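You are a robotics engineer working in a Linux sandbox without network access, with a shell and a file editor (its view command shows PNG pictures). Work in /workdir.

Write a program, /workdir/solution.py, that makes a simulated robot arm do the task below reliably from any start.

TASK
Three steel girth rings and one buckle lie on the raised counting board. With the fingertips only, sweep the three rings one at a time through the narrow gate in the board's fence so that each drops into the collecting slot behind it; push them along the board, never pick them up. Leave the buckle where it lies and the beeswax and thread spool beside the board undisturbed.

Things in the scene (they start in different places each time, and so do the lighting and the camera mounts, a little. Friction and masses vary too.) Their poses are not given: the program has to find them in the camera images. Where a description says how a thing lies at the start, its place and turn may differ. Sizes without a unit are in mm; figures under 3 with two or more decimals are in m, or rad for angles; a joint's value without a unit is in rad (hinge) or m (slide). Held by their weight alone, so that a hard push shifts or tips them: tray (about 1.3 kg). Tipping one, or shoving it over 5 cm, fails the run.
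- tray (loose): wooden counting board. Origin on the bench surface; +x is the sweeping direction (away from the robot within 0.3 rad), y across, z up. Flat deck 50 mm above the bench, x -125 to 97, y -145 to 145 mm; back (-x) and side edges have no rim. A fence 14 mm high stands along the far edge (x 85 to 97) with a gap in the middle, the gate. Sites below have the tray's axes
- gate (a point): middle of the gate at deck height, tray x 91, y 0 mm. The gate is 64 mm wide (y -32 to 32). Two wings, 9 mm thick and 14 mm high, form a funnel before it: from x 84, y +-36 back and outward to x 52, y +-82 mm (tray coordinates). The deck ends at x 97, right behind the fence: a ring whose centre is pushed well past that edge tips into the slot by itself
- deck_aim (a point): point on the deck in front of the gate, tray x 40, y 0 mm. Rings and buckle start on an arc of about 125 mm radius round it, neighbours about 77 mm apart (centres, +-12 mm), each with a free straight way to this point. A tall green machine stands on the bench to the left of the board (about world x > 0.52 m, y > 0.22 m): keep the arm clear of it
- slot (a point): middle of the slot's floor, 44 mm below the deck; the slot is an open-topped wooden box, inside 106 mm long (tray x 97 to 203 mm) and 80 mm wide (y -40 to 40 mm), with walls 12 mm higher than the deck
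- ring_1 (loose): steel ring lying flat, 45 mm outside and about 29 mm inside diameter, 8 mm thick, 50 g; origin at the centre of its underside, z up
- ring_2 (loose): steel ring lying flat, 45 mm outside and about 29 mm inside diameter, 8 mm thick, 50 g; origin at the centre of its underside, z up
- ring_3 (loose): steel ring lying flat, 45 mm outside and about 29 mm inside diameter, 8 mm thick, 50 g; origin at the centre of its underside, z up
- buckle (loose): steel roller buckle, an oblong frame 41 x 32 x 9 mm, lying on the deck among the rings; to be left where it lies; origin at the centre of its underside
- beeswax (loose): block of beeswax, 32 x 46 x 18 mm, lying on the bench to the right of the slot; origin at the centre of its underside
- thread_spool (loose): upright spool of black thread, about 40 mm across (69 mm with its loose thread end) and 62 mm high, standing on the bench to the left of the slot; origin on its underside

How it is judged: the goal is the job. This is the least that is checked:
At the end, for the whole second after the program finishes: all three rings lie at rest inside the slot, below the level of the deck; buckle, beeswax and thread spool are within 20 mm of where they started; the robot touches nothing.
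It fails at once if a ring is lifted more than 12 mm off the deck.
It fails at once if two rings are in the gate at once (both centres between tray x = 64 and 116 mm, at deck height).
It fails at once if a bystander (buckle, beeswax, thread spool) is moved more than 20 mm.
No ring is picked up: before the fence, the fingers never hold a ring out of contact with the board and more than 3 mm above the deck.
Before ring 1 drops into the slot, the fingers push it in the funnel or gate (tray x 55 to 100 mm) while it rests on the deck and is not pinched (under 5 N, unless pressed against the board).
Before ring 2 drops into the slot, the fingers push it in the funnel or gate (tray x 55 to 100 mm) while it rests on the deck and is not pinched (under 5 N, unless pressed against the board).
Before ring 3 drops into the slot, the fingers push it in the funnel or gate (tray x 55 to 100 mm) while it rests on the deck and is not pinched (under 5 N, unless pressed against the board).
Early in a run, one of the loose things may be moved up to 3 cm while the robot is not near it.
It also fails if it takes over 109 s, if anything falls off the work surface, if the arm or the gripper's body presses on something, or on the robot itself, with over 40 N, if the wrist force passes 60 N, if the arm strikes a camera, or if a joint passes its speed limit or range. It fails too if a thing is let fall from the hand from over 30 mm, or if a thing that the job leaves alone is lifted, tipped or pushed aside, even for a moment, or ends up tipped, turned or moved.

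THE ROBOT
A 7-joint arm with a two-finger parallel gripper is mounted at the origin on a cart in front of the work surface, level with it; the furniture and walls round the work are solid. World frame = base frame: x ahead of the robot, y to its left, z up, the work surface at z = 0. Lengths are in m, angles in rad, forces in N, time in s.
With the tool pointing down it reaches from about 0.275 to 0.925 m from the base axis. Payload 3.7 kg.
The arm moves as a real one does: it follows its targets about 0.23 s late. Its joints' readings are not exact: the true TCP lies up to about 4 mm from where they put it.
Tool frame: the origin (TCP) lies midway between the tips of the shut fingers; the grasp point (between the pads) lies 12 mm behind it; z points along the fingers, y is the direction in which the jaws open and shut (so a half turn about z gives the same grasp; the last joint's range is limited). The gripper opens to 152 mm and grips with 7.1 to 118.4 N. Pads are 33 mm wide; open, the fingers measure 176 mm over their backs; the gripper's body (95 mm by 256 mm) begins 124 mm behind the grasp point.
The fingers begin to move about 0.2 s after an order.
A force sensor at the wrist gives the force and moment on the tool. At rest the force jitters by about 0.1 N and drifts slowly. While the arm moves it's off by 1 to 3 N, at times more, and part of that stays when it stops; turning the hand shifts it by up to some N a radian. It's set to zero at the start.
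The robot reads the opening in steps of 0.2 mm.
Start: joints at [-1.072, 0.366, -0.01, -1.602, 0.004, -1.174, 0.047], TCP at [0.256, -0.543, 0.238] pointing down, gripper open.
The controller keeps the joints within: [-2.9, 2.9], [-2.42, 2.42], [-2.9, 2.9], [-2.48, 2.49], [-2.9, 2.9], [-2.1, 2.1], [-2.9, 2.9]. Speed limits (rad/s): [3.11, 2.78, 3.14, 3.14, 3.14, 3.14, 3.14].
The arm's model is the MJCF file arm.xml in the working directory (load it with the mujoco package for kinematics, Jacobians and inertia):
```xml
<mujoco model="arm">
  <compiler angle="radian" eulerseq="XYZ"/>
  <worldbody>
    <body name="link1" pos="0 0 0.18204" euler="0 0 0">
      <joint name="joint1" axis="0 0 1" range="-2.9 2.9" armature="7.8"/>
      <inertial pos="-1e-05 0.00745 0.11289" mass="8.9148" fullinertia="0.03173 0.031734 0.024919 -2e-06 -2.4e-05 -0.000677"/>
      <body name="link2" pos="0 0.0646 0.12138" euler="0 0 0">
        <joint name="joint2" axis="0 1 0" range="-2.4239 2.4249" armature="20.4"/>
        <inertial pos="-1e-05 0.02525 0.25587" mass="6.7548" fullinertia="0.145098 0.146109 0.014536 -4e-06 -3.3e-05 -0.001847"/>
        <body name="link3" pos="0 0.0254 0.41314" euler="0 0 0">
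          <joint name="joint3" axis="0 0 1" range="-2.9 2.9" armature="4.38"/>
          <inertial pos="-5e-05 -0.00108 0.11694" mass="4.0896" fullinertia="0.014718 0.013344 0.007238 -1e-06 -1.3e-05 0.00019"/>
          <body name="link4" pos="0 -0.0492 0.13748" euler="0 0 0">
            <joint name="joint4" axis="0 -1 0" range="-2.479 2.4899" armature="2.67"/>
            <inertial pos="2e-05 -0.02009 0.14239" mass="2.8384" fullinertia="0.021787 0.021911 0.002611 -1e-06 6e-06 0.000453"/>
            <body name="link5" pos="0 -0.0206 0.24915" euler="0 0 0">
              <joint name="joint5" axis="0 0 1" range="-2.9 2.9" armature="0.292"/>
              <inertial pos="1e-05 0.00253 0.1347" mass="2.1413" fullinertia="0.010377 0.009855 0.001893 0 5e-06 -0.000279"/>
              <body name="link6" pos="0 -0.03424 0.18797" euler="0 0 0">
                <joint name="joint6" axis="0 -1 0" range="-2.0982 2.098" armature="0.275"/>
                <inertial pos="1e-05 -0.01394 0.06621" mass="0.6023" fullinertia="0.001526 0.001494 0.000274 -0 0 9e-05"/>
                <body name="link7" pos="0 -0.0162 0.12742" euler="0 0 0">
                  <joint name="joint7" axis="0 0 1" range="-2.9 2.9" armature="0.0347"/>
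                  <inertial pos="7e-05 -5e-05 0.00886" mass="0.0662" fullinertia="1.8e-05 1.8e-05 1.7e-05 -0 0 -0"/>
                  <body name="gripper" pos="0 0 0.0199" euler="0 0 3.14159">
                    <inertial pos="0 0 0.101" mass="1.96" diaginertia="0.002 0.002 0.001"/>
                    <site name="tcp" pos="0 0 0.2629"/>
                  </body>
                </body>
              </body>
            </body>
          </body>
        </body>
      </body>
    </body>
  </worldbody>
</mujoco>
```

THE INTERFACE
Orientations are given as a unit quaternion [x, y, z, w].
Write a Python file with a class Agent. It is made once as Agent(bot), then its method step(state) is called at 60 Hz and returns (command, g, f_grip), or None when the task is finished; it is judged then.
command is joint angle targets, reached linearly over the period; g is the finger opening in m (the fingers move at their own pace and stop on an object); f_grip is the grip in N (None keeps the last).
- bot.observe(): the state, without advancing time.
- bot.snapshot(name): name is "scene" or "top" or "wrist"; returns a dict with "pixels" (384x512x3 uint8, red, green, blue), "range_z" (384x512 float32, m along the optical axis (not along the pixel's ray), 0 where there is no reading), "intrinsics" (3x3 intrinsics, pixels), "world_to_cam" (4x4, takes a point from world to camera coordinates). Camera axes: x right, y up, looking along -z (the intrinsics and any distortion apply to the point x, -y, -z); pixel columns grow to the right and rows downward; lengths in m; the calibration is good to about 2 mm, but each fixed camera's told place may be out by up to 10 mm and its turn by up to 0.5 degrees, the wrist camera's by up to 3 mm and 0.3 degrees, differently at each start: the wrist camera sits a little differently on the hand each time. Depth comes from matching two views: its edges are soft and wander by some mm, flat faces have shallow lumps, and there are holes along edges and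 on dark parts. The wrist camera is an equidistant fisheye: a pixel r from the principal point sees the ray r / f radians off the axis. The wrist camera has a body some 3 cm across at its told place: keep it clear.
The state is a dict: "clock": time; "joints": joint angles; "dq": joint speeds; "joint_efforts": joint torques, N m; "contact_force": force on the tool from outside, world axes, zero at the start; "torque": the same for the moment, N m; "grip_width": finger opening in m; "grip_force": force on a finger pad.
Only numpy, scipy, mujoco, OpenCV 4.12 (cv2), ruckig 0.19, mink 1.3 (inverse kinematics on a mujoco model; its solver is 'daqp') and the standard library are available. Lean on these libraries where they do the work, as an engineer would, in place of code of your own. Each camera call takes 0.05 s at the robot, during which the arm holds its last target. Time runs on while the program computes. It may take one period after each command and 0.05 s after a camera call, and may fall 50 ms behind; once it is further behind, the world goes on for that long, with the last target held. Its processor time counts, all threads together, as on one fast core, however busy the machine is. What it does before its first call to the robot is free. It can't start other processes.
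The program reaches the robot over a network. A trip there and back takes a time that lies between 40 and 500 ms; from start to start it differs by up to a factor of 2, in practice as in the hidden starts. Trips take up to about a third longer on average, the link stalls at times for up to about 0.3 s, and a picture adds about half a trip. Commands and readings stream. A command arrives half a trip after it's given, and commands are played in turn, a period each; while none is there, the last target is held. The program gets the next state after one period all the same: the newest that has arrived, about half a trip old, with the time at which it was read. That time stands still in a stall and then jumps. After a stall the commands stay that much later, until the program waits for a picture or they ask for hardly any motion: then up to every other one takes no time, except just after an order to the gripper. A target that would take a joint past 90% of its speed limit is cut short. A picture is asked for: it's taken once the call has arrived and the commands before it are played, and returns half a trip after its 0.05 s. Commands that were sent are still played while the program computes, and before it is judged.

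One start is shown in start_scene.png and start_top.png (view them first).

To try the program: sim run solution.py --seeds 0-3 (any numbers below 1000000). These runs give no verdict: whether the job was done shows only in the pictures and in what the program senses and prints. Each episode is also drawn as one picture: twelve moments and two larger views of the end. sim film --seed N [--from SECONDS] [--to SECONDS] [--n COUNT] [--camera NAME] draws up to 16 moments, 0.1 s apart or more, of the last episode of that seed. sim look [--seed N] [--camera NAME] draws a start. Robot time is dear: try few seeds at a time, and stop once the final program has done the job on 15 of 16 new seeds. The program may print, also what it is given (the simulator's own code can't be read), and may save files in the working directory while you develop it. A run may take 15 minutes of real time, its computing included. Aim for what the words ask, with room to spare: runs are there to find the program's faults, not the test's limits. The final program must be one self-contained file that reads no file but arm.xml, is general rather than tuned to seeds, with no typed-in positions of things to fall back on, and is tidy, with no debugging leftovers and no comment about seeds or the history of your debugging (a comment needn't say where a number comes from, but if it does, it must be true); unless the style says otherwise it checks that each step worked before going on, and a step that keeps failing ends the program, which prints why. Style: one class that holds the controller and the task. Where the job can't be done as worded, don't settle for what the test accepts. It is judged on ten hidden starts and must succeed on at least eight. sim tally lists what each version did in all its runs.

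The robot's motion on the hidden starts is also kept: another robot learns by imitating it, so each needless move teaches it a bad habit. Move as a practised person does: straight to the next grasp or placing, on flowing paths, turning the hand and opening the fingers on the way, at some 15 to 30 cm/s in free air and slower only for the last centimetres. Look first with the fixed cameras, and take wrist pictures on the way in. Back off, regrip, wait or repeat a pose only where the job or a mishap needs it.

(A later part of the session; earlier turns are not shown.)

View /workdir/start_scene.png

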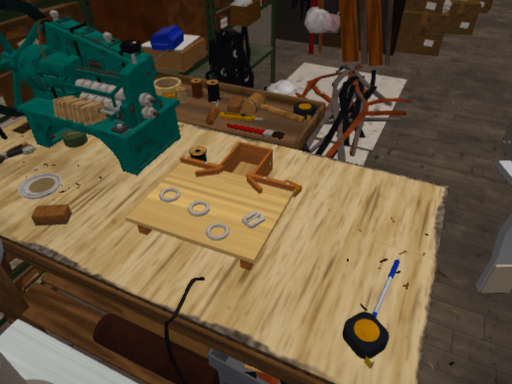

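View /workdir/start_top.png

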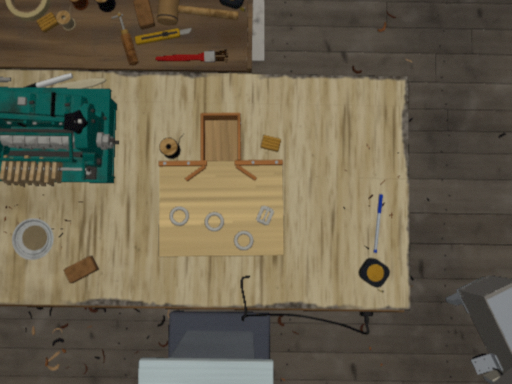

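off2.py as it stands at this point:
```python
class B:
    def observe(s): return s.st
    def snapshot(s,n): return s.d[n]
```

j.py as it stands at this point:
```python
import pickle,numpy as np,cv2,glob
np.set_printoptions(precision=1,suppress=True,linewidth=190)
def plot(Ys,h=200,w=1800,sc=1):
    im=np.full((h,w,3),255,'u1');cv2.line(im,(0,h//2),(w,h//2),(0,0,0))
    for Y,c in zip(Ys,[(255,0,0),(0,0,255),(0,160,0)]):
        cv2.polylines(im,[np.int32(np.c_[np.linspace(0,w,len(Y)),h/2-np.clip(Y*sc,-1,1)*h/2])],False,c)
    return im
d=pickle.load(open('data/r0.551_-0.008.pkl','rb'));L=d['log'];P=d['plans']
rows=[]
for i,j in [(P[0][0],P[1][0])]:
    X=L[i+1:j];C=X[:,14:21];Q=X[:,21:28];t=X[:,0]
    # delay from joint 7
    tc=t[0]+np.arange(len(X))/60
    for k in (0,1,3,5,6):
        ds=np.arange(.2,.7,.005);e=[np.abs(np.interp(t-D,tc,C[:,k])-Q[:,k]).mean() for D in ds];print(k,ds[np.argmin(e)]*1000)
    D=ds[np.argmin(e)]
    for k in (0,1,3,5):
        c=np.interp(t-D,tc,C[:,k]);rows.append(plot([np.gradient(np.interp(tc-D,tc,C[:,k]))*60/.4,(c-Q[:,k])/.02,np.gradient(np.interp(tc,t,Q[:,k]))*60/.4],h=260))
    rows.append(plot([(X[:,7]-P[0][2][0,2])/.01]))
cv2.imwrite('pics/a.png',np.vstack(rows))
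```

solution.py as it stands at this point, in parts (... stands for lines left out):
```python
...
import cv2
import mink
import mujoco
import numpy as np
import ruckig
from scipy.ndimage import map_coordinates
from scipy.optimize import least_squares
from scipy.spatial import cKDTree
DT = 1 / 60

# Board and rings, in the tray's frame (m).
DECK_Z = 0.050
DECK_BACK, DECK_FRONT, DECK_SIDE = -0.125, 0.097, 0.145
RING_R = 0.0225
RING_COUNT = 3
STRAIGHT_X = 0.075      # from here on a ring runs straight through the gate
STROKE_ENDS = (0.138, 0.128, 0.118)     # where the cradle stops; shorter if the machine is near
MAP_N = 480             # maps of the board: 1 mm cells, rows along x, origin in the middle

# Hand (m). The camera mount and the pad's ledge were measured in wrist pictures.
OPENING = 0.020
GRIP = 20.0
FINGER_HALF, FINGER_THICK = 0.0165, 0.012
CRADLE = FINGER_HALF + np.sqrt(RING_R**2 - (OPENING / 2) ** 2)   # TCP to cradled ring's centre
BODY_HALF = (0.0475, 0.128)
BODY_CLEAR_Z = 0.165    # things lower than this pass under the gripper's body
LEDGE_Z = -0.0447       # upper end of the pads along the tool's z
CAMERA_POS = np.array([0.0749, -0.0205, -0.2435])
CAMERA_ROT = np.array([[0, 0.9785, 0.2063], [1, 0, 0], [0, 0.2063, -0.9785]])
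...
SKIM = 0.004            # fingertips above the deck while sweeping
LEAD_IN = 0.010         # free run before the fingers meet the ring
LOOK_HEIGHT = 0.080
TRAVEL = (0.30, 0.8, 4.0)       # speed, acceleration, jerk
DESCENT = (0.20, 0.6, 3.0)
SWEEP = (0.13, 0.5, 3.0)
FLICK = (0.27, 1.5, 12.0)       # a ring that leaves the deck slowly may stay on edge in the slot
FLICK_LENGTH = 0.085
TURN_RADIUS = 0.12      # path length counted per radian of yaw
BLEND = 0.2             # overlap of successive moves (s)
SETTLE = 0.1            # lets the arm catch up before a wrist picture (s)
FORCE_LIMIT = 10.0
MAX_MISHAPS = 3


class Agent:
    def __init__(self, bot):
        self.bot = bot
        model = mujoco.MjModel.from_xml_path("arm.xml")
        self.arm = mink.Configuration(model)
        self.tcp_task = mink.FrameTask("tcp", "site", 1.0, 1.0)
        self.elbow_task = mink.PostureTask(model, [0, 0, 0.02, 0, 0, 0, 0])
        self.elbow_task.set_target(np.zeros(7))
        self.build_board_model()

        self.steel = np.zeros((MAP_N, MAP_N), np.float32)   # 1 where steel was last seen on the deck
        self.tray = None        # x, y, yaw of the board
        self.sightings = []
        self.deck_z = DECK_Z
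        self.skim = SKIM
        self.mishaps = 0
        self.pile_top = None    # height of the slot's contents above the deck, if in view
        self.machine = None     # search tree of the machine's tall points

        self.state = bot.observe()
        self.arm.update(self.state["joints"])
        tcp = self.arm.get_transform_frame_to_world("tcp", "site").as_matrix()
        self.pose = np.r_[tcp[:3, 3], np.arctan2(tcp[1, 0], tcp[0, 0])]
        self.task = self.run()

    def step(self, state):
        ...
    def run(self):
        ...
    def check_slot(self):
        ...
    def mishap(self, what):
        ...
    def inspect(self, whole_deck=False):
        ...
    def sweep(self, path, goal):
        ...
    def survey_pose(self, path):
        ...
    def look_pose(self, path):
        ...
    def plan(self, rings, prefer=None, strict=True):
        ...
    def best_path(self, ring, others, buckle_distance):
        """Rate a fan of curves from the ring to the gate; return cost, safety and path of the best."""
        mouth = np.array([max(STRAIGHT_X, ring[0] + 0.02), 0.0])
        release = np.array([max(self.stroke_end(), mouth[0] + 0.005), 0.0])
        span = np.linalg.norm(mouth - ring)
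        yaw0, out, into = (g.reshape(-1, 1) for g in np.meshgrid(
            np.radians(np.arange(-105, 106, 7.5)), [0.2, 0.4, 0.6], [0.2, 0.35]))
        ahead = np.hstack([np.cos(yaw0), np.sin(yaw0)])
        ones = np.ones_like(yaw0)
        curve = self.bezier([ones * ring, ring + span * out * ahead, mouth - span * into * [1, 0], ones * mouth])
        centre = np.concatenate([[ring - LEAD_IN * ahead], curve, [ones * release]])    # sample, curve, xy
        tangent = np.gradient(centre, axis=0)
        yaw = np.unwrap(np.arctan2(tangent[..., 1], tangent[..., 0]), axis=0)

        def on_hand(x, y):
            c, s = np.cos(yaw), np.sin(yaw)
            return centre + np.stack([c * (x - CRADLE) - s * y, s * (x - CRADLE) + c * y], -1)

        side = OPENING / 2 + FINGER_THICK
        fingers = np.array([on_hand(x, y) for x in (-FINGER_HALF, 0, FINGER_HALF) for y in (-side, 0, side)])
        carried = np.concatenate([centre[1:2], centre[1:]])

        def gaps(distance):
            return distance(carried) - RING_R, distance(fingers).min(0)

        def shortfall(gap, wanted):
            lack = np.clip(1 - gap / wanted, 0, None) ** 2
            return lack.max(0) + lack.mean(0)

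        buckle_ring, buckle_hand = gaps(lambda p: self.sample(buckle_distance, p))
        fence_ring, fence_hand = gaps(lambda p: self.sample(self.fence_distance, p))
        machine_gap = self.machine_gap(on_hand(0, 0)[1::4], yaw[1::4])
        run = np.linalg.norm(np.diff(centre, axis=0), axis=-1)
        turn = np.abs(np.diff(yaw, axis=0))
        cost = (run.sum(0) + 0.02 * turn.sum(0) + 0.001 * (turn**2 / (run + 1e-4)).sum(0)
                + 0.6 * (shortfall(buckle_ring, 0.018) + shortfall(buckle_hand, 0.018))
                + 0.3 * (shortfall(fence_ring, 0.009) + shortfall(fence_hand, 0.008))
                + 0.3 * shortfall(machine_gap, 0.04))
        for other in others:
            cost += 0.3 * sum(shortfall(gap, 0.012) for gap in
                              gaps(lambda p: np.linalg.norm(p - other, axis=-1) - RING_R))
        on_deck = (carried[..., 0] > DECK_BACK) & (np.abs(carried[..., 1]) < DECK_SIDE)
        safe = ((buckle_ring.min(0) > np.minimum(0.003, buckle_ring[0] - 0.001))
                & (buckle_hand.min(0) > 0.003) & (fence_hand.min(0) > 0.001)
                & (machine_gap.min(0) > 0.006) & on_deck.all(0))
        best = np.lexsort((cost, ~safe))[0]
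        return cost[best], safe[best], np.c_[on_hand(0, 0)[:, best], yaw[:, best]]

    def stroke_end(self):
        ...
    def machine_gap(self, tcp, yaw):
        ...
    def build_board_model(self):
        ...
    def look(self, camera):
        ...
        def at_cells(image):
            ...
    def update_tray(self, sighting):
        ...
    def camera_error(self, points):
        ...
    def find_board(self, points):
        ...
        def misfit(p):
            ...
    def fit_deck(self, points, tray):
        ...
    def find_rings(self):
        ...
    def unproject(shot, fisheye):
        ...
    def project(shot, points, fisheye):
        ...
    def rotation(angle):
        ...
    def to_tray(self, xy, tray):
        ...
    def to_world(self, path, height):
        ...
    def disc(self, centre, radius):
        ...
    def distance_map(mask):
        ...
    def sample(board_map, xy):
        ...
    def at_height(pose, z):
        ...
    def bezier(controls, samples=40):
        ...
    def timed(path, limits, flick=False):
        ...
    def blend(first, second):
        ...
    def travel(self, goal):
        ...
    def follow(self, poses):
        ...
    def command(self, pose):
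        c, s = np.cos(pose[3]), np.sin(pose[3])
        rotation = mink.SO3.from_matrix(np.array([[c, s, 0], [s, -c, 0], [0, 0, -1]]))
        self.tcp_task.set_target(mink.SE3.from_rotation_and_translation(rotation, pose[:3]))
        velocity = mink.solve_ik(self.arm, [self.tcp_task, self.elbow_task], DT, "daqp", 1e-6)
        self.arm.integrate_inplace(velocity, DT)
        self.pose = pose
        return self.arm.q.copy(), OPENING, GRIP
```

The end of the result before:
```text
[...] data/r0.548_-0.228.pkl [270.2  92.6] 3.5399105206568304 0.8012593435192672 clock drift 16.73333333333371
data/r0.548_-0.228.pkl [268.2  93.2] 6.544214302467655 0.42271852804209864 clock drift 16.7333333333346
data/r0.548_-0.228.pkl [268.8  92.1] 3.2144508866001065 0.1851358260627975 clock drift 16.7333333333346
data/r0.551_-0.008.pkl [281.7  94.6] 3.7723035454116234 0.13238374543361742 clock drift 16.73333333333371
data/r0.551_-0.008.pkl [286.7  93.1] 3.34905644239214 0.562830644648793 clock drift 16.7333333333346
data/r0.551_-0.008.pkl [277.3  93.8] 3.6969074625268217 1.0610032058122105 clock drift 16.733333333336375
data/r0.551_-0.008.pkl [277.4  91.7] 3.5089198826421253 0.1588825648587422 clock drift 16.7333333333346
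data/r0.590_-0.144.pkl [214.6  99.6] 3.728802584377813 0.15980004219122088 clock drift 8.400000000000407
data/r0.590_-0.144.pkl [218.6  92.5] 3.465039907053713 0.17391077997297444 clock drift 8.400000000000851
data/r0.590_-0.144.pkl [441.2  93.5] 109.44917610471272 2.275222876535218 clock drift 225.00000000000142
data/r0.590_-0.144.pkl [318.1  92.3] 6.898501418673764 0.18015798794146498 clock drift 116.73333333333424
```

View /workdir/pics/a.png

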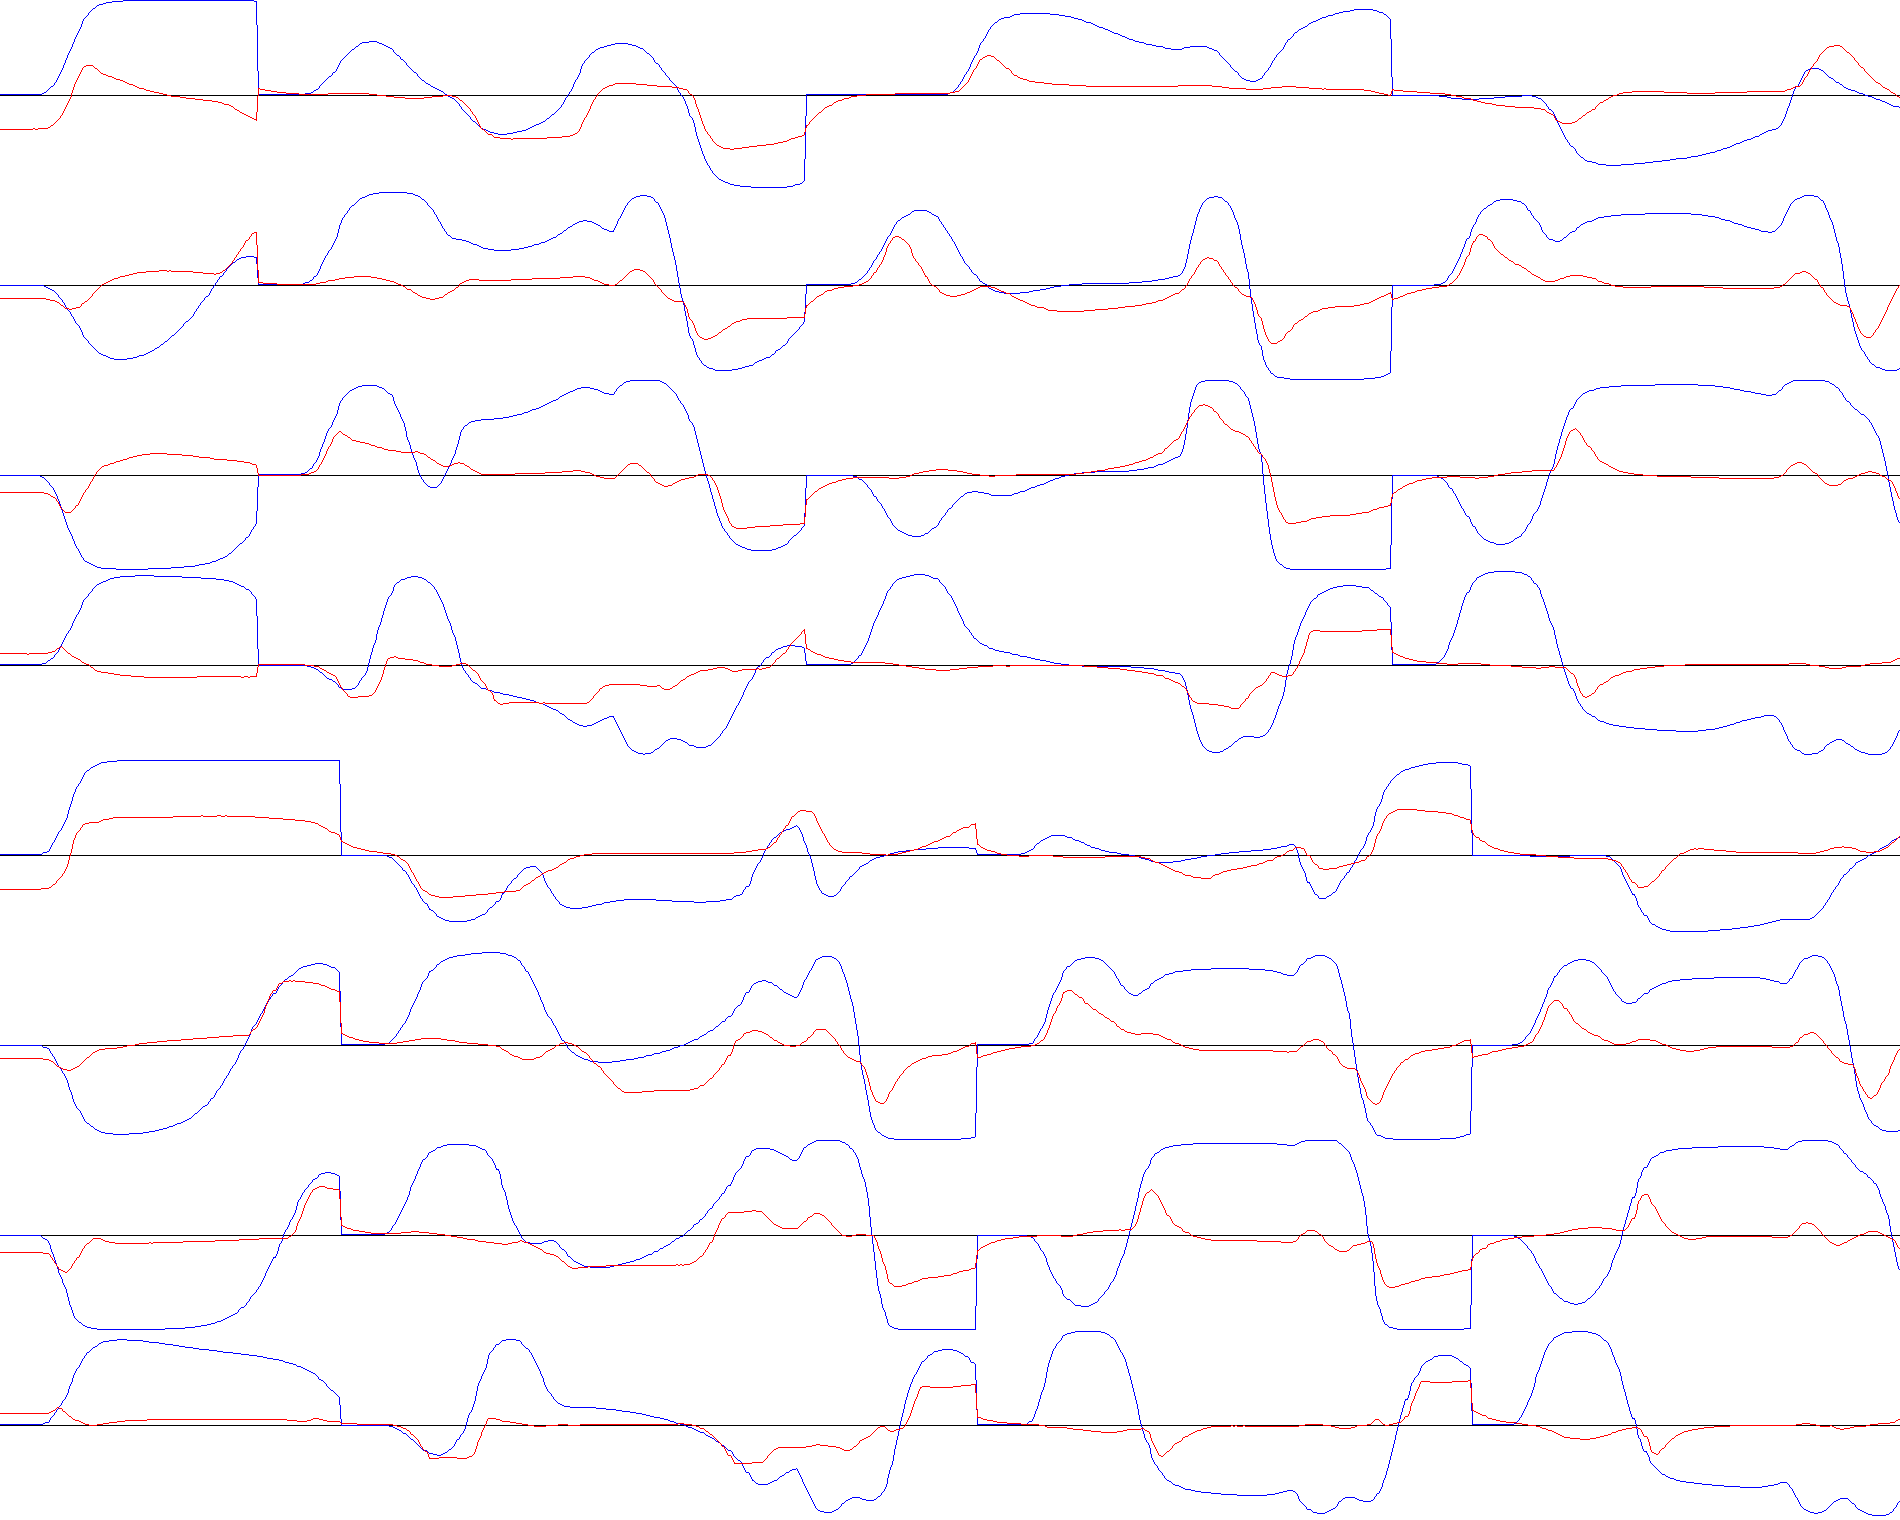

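```bash
cd /workdir; cat > j3.py <<'E'
import pickle,numpy as np,cv2
from scipy.optimize import least_squares
exec(open('j.py').read().split("d=pickle")[0])
segs=pickle.load(open('segs.pkl','rb'));good=[2,5,6,7,9,10,11,13]
def sim(s,prev,f,tau,thr,mode):
    _,t,R,V,Q=s;q=Q[0].copy();I=f*np.sign(prev[3][-1]);out=[]
    for k in range(len(t)):
        dt=t[k]-t[k-1] if k else 0
        q=np.clip(q,R[k]+I-f,R[k]+I+f)
        m={0:abs(V[k]).max(),1:np.linalg.norm(V[k]),2:abs(V[k]),3:abs(V[k,:6]).max()}[mode]
        I=I+(R[k]-q)*dt/tau/(1+np.exp(np.clip((m-thr)/.02,-30,30)));out.append(q)
    return np.array(out)
for mode in range(4):
  for thr in(.2,.35,.5):
    def res(p): return np.concatenate([((sim(segs[i],segs[i-1],p[:7],p[7],p[8],mode)-segs[i][4])[20:,[0,1,3,5,6]]).ravel() for i in good])
    r=least_squares(res,[.004]*7+[.2,thr],x_scale=[.001]*7+[.05,.05],loss='soft_l1',f_scale=.001,max_nfev=15);print(mode,r.x*1000,np.sqrt(np.mean(r.fun**2))*1000)
    if mode==0 and thr==.2 or r.cost<best[0]:best=(r.cost,r.x,mode)
print('none',np.sqrt(np.mean(np.concatenate([(segs[i][2]-segs[i][4])[20:,[0,1,3,5,6]].ravel() for i in good])**2))*1000)
_,p,mode=best;rows=[]
for g in([5,6,7],[9,10,11]):
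    R,V,Q=(np.vstack([segs[i][k] for i in g]) for k in(2,3,4));M=np.vstack([sim(segs[i],segs[i-1],p[:7],p[7],p[8],mode) for i in g])
    for k in(0,1,3,5): rows.append(plot([(R-M)[:,k]/.02,(R-Q)[:,k]/.02,abs(V).max(1)/1.],h=190,w=1900))
cv2.imwrite('pics/a.png',np.vstack(rows))
E
python j3.py
```

View /workdir/pics/a.png

```text
0 [   5.6    5.  -130.1    5.5    1.5    4.4    1.1  177.4  293.6] 1.259946509586483
0 [  5.6   5.  299.8   5.5  36.1   4.4   1.1 177.3 293.6] 1.2599483781891772
0 [   5.6    5.  -318.2    5.5    2.     4.4    1.1  177.4  293.6] 1.2599472285911446
1 [  5.8   5.1 138.8   5.5  12.    4.5   1.1 217.9 447.7] 1.2726808711413429
1 [   5.8    5.1 -230.6    5.5   99.1    4.5    1.1  217.4  446.9] 1.2728590743652475
1 [   5.8    5.1  -30.8    5.5 -128.4    4.5    1.1  217.4  446.9] 1.272858760697067
2 [  5.9   6.9 327.2   6.5 220.7   5.4   0.8 385.5 443.8] 2.2423462013065683
2 [  5.9   6.9  87.3   6.5 654.7   5.4   0.8 385.4 443.8] 2.2423608979680942
2 [   5.9    6.9 -105.     6.5 -306.5    5.4    0.8  385.5  443.8] 2.2423381069398136
3 [  6.1   5.7  13.6   5.8 -16.    4.4   1.3 304.3 293.5] 2.1608593218065457
3 [  6.1   5.7  -2.1   5.8  -3.7   4.4   1.3 304.5 293.7] 2.1610239113548895
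3 [  6.1   5.7  -0.    5.8   4.    4.4   1.3 304.6 293.8] 2.1610203496028175
none 3.9411282562869054
```

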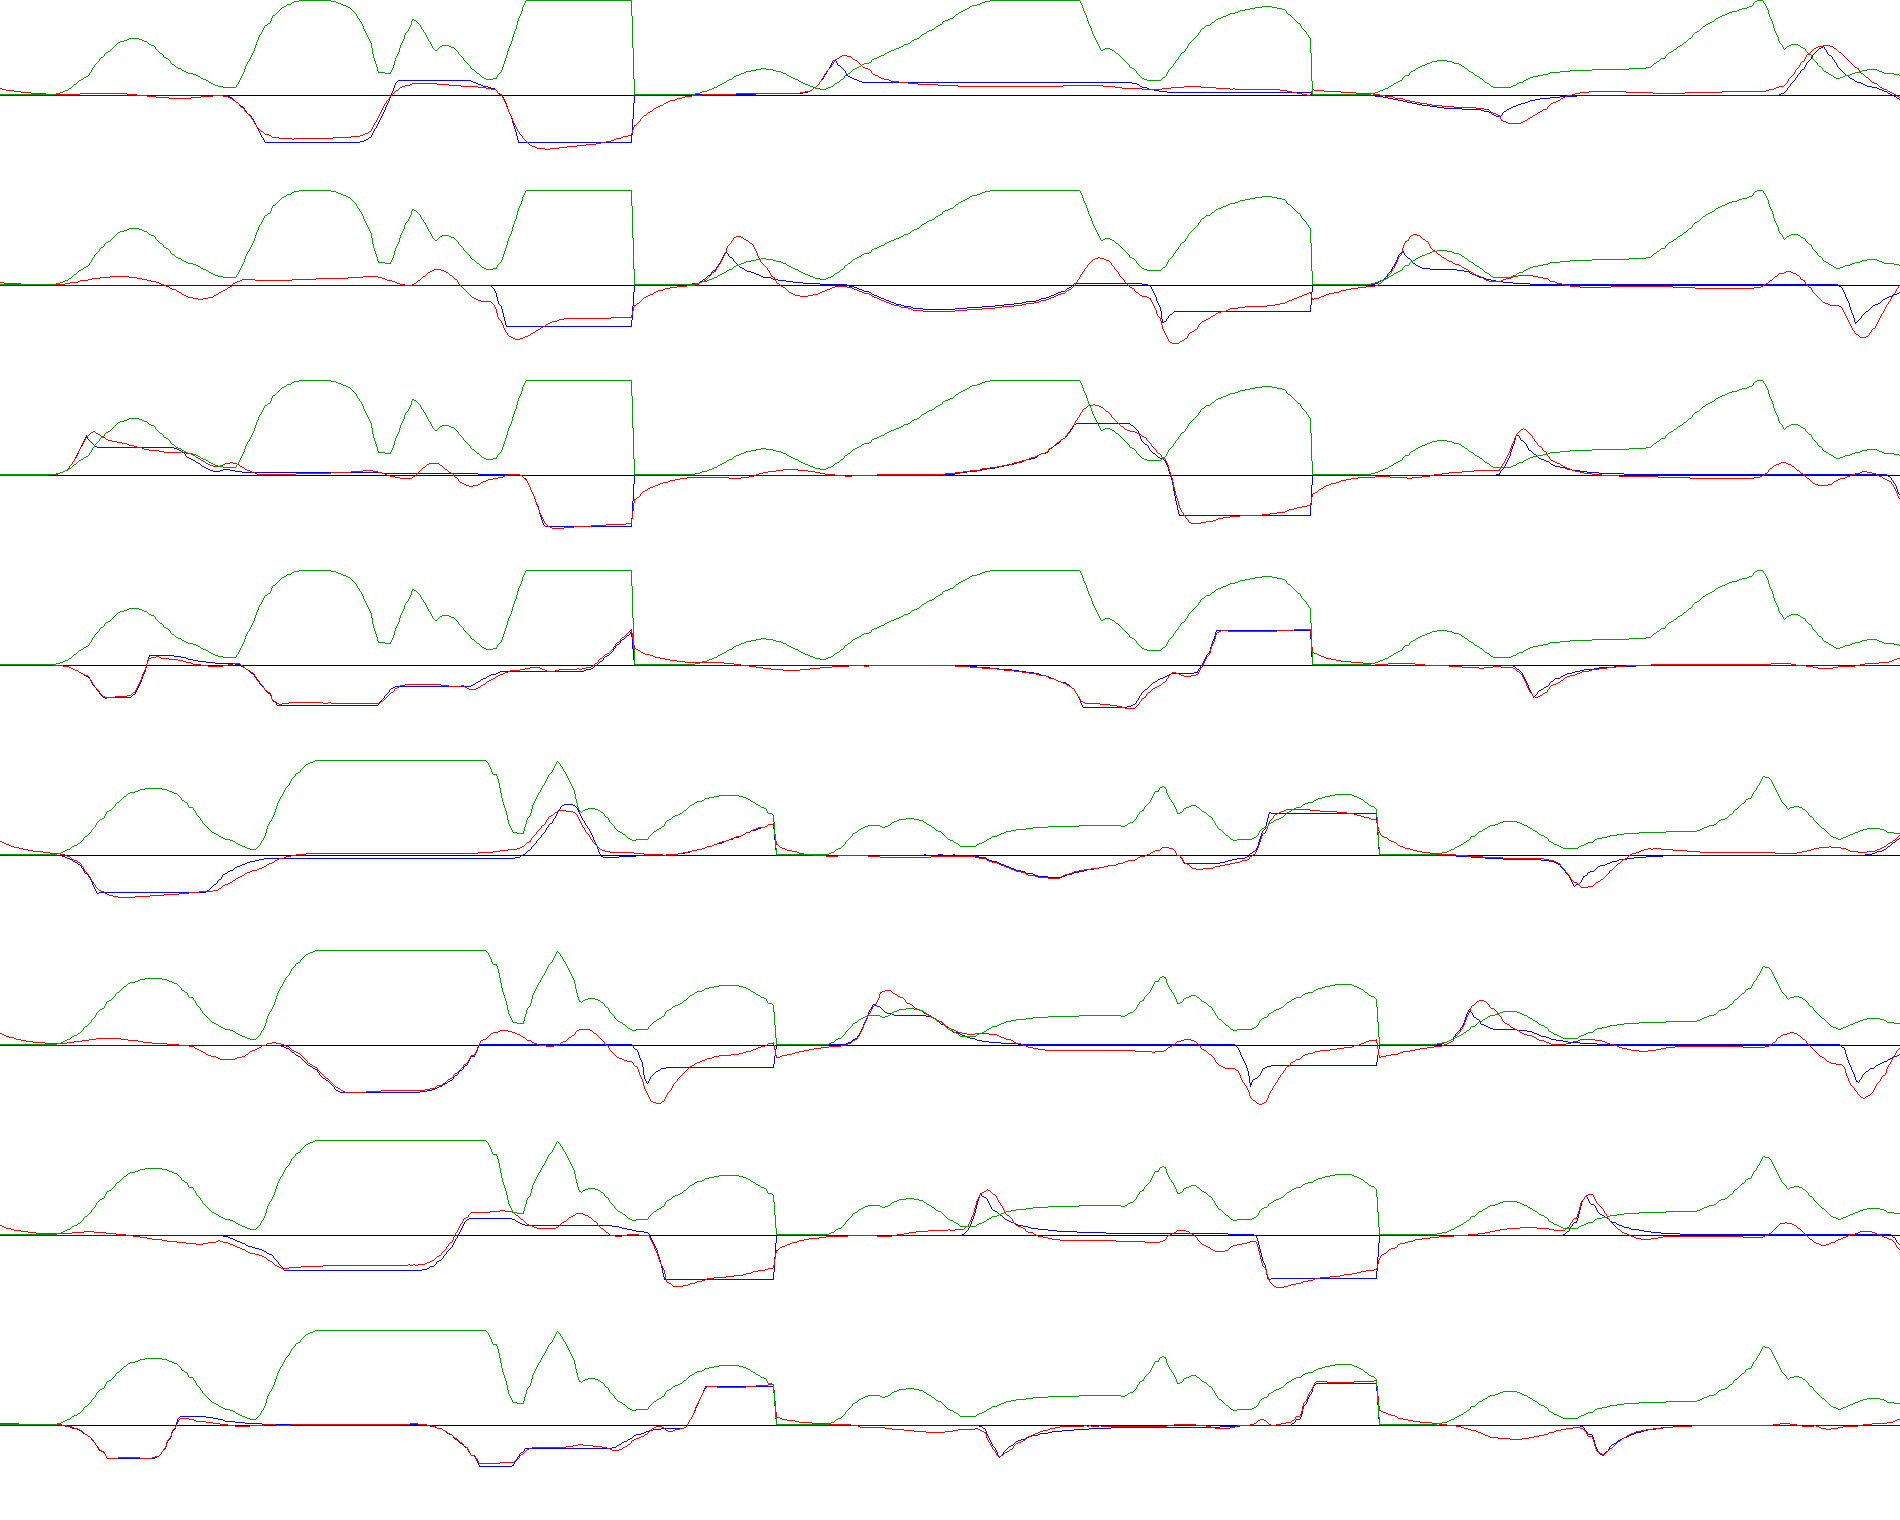

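```bash
cd /workdir; python - <<'E'
s=open('solution.py').read()
def R(a,b):
    global s
    assert a in s,a
    s=s.replace(a,b)
R('''MAX_MISHAPS = 3
''','''MAX_MISHAPS = 3

# Joint servos, fitted to logged moves: friction holds a joint back until the servo's
# integrator has taken it up, and the integrator rests while any joint moves fast.
FRICTION_LAG = np.array([5.6, 5.0, 0, 5.5, 0, 4.4, 1.1]) / 1000     # rad
INTEGRATOR_TIME = 0.18
INTEGRATOR_MAX_SPEED = 0.3
''')
R('''        self.arm.integrate_inplace(velocity, DT)
        self.pose = pose
        return self.arm.q.copy(), OPENING, GRIP
''','''        self.arm.integrate_inplace(velocity, DT)
        self.pose = pose
        return self.arm.q + self.friction_lead(velocity), OPENING, GRIP

    def friction_lead(self, velocity):
        """Offset of the joint targets that makes up for friction, so that the tips keep their height."""
        self.direction = np.clip(self.direction + np.clip(velocity * DT / 0.0003, -0.4, 0.4), -1, 1)
        lead = FRICTION_LAG * self.direction - self.integrator
        if np.abs(velocity).max() < INTEGRATOR_MAX_SPEED:
            self.integrator += lead * DT / INTEGRATOR_TIME
        return lead
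''')
R('''        self.elbow_task.set_target(np.zeros(7))
''','''        self.direction = np.zeros(7)        # way each joint last moved, -1 to 1
        self.integrator = np.zeros(7)
''')
R('''        self.arm.update(self.state["joints"])
''','''        self.arm.update(self.state["joints"])
        self.elbow_task.set_target_from_configuration(self.arm)
''')
R('[0.2, 0.4, 0.6], [0.2, 0.35]))','[0.15, 0.3, 0.5], [0.3, 0.5]))')
R('''        curve = self.bezier([ones * ring, ring + span * out * ahead, mouth - span * into * [1, 0], ones * mouth])
''','''        entry = span * into * [1, 0]
        curve = self.bezier([ones * ring, ring + span * out * ahead, mouth - entry, mouth - entry / 2, ones * mouth])
''')
R('STRAIGHT_X = 0.075','STRAIGHT_X = 0.080')
open('solution.py','w').write(s)
E
cat > pl.py <<'E'
import pickle,glob,numpy as np,cv2,solution as S
from off2 import B
from scipy.signal import lfilter
d=pickle.load(open('data/r0.590_-0.144.pkl','rb'));b=B();b.st=d['shots'][0][2];b.d={'top':d['shots'][0][1]};a=S.Agent(b);a.look('top')
import mujoco;m=mujoco.MjModel.from_xml_path('arm.xml');dd=mujoco.MjData(m)
def fk(q): dd.qpos[:]=q;mujoco.mj_kinematics(m,dd);return dd.site_xpos[0].copy()
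def filt(C):
    k=np.exp(-1/60/.093);Y=C-C[0]
    for _ in range(2):Y=lfilter([1-k],[1,-k],Y,axis=0)
    return Y+C[0]
F=np.array([5.6,5,0,5.5,0,4.4,1.1])/1000
def arm(C):
    R=filt(C);V=abs(np.gradient(R,axis=0)).max(1)*60;q=C[0].copy();I=0*q;o=[]
    for r,v in zip(R,V):
        q=np.clip(q,r+I-F,r+I+F);I=I+(r-q)/60/.18*(v<.3);o.append(q)
    return np.array(o)
rg=np.random.default_rng(0);aim=np.array([.04,0]);bad=0;ims=[];res=[];Z={0:[],1:[]}
def segd(p,a,b):u=np.clip((p-a)@(b-a)/((b-a)@(b-a)),0,1);return np.linalg.norm(a+u*(b-a)-p)
for n in range(150):
    while 1:
        P=np.c_[rg.uniform(-.1,.03,4),rg.uniform(-.115,.115,4)];D=np.linalg.norm(P[:,None]-P,axis=2)+np.eye(4)
        if D.min()>.065 and a.sample(a.fence_distance,P).min()>.035 and all(segd(P[3],p,aim)>.052 for p in P[:3]) and np.linalg.norm(P[3]-aim)>.09:
            k=rg.integers(4);t=rg.uniform(0,6.3);P[k]+=(n%2)*.03*np.array([np.cos(t),np.sin(t)]);D=np.linalg.norm(P[:,None]-P,axis=2)+np.eye(4)
            if D.min()>.052 and a.sample(a.fence_distance,P).min()>.026 and P[:,0].min()>-.11 and abs(P[:,1]).max()<.13:break
    l=(a.cells-P[3])@a.rotation(rg.uniform(0,3));bk=(abs(l[...,0])<.0205)&(abs(l[...,1])<.016);a.steel=np.float32(bk);bd=a.distance_map(bk)
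    rings=list(P[:3]);im=np.dstack([bk*255,bk*255,np.maximum(bk*255,(a.fence_distance==0)*200)]).astype('u1');g=1;ok=1;ym=0
    for r in rings:cv2.circle(im,(int(r[1]*1000+240),int(r[0]*1000+240)),19,(255,255,255),7)
    C=[];D_=[];a.tray=np.array([rg.uniform(.49,.59),rg.uniform(-.24,0),rg.uniform(-.3,.3)])
    while rings:
        try:r,p=a.plan(rings)
        except RuntimeError: ok=0;r,p=a.plan(rings,strict=False)
        rings=[x for x in rings if x is not r];c,s=np.cos(p[:,2]),np.sin(p[:,2]);cen=p[:,:2]+S.CRADLE*np.c_[c,s];ym=max(ym,abs(p[0,2]))
        Fi=np.array([p[:,:2]+np.c_[c*x-s*y,s*x+c*y] for x in(-.0165,0,.0165) for y in(-.022,0,.022)]);g=min(g,a.sample(bd,Fi).min(),a.sample(bd,cen[1:]).min()-.0225)
        cv2.polylines(im,[np.int32(cen[:,::-1]*1000+240)],False,(0,255,0));cv2.polylines(im,[np.int32(Fi[[0,2,8,6],0,::-1]*1000+240)],True,(255,100,0))
        if n<25:
            def rec(gen):
                for o in gen:C.append(o[0]);D_.append(a.arm.q.copy())
            if not C: rec(a.travel(a.survey_pose(p)))
            rec(a.follow([a.pose]*30));rec(a.sweep(p,a.look_pose(a.plan(rings,strict=False)[1])))
    if C:
        for k,X in enumerate((D_,C)):
            T=np.array([fk(q) for q in arm(np.array(X))]);I=np.array([fk(q) for q in filt(np.array(D_))]);mk=I[:,2]<.0555;E=(T-I)[mk]*1000;Z[k].append([E[:,2].min(),E[:,2].max(),np.hypot(*E[:,:2].T).max()])
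    res.append((ok,g,ym,n%2));ims.append(im[70:390,70:410][::-1,::-1])
res=np.array(res);print('unsafe',(res[:,0]==0).sum(),'of which undisturbed',((res[:,0]==0)&(res[:,3]==0)).sum(),np.percentile(res[:,1],[1,5,20,50])*1000,np.degrees(np.percentile(res[:,2],[50,90,100])))
for k in Z:print(k,np.percentile(Z[k],[0,10,50,90,100],axis=0).T.round(1))
o=np.argsort(res[:,1]-1+res[:,0])[:12];o=np.r_[o,np.argsort(-res[:,2])[:6]]
cv2.imwrite('pics/a.png',np.vstack([np.hstack([ims[i] for i in o[k:k+6]]) for k in(0,6,12)]));print(res[o].round(3).T)
E
OMP_NUM_THREADS=1 python pl.py
```

View /workdir/pics/a.png

```text
unsafe 4 of which undisturbed 1 [ 1.22169119  7.0321494  15.16113836 19.16504631] [ 67.5 105.  105. ]
0 [[-5.6 -5.3 -2.7 -2.  -2. ]
 [-0.5 -0.1  0.1  0.4  1.9]
 [ 6.2  6.4  6.9  7.6  7.7]]
1 [[-2.7 -2.5 -1.2 -1.1 -1.1]
 [ 1.1  1.3  1.8  2.4  3.3]
 [ 2.8  4.1  4.4  4.7  6.5]]
[[0.    0.    0.    0.    1.    1.    1.    1.    1.    1.    1.    1.
  1.    1.    0.    1.    1.    1.   ]
 [0.    0.    0.004 0.019 0.002 0.005 0.006 0.007 0.007 0.007 0.009 0.009
  0.041 0.033 0.019 0.039 0.035 0.013]
 [0.654 0.916 0.654 1.833 1.571 1.178 0.654 1.702 1.833 1.047 1.047 1.44
  1.833 1.833 1.833 1.833 1.833 1.833]
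 [1.    1.    0.    1.    1.    0.    1.    1.    1.    0.    0.    0.
  0.    1.    1.    1.    0.    0.   ]]
```

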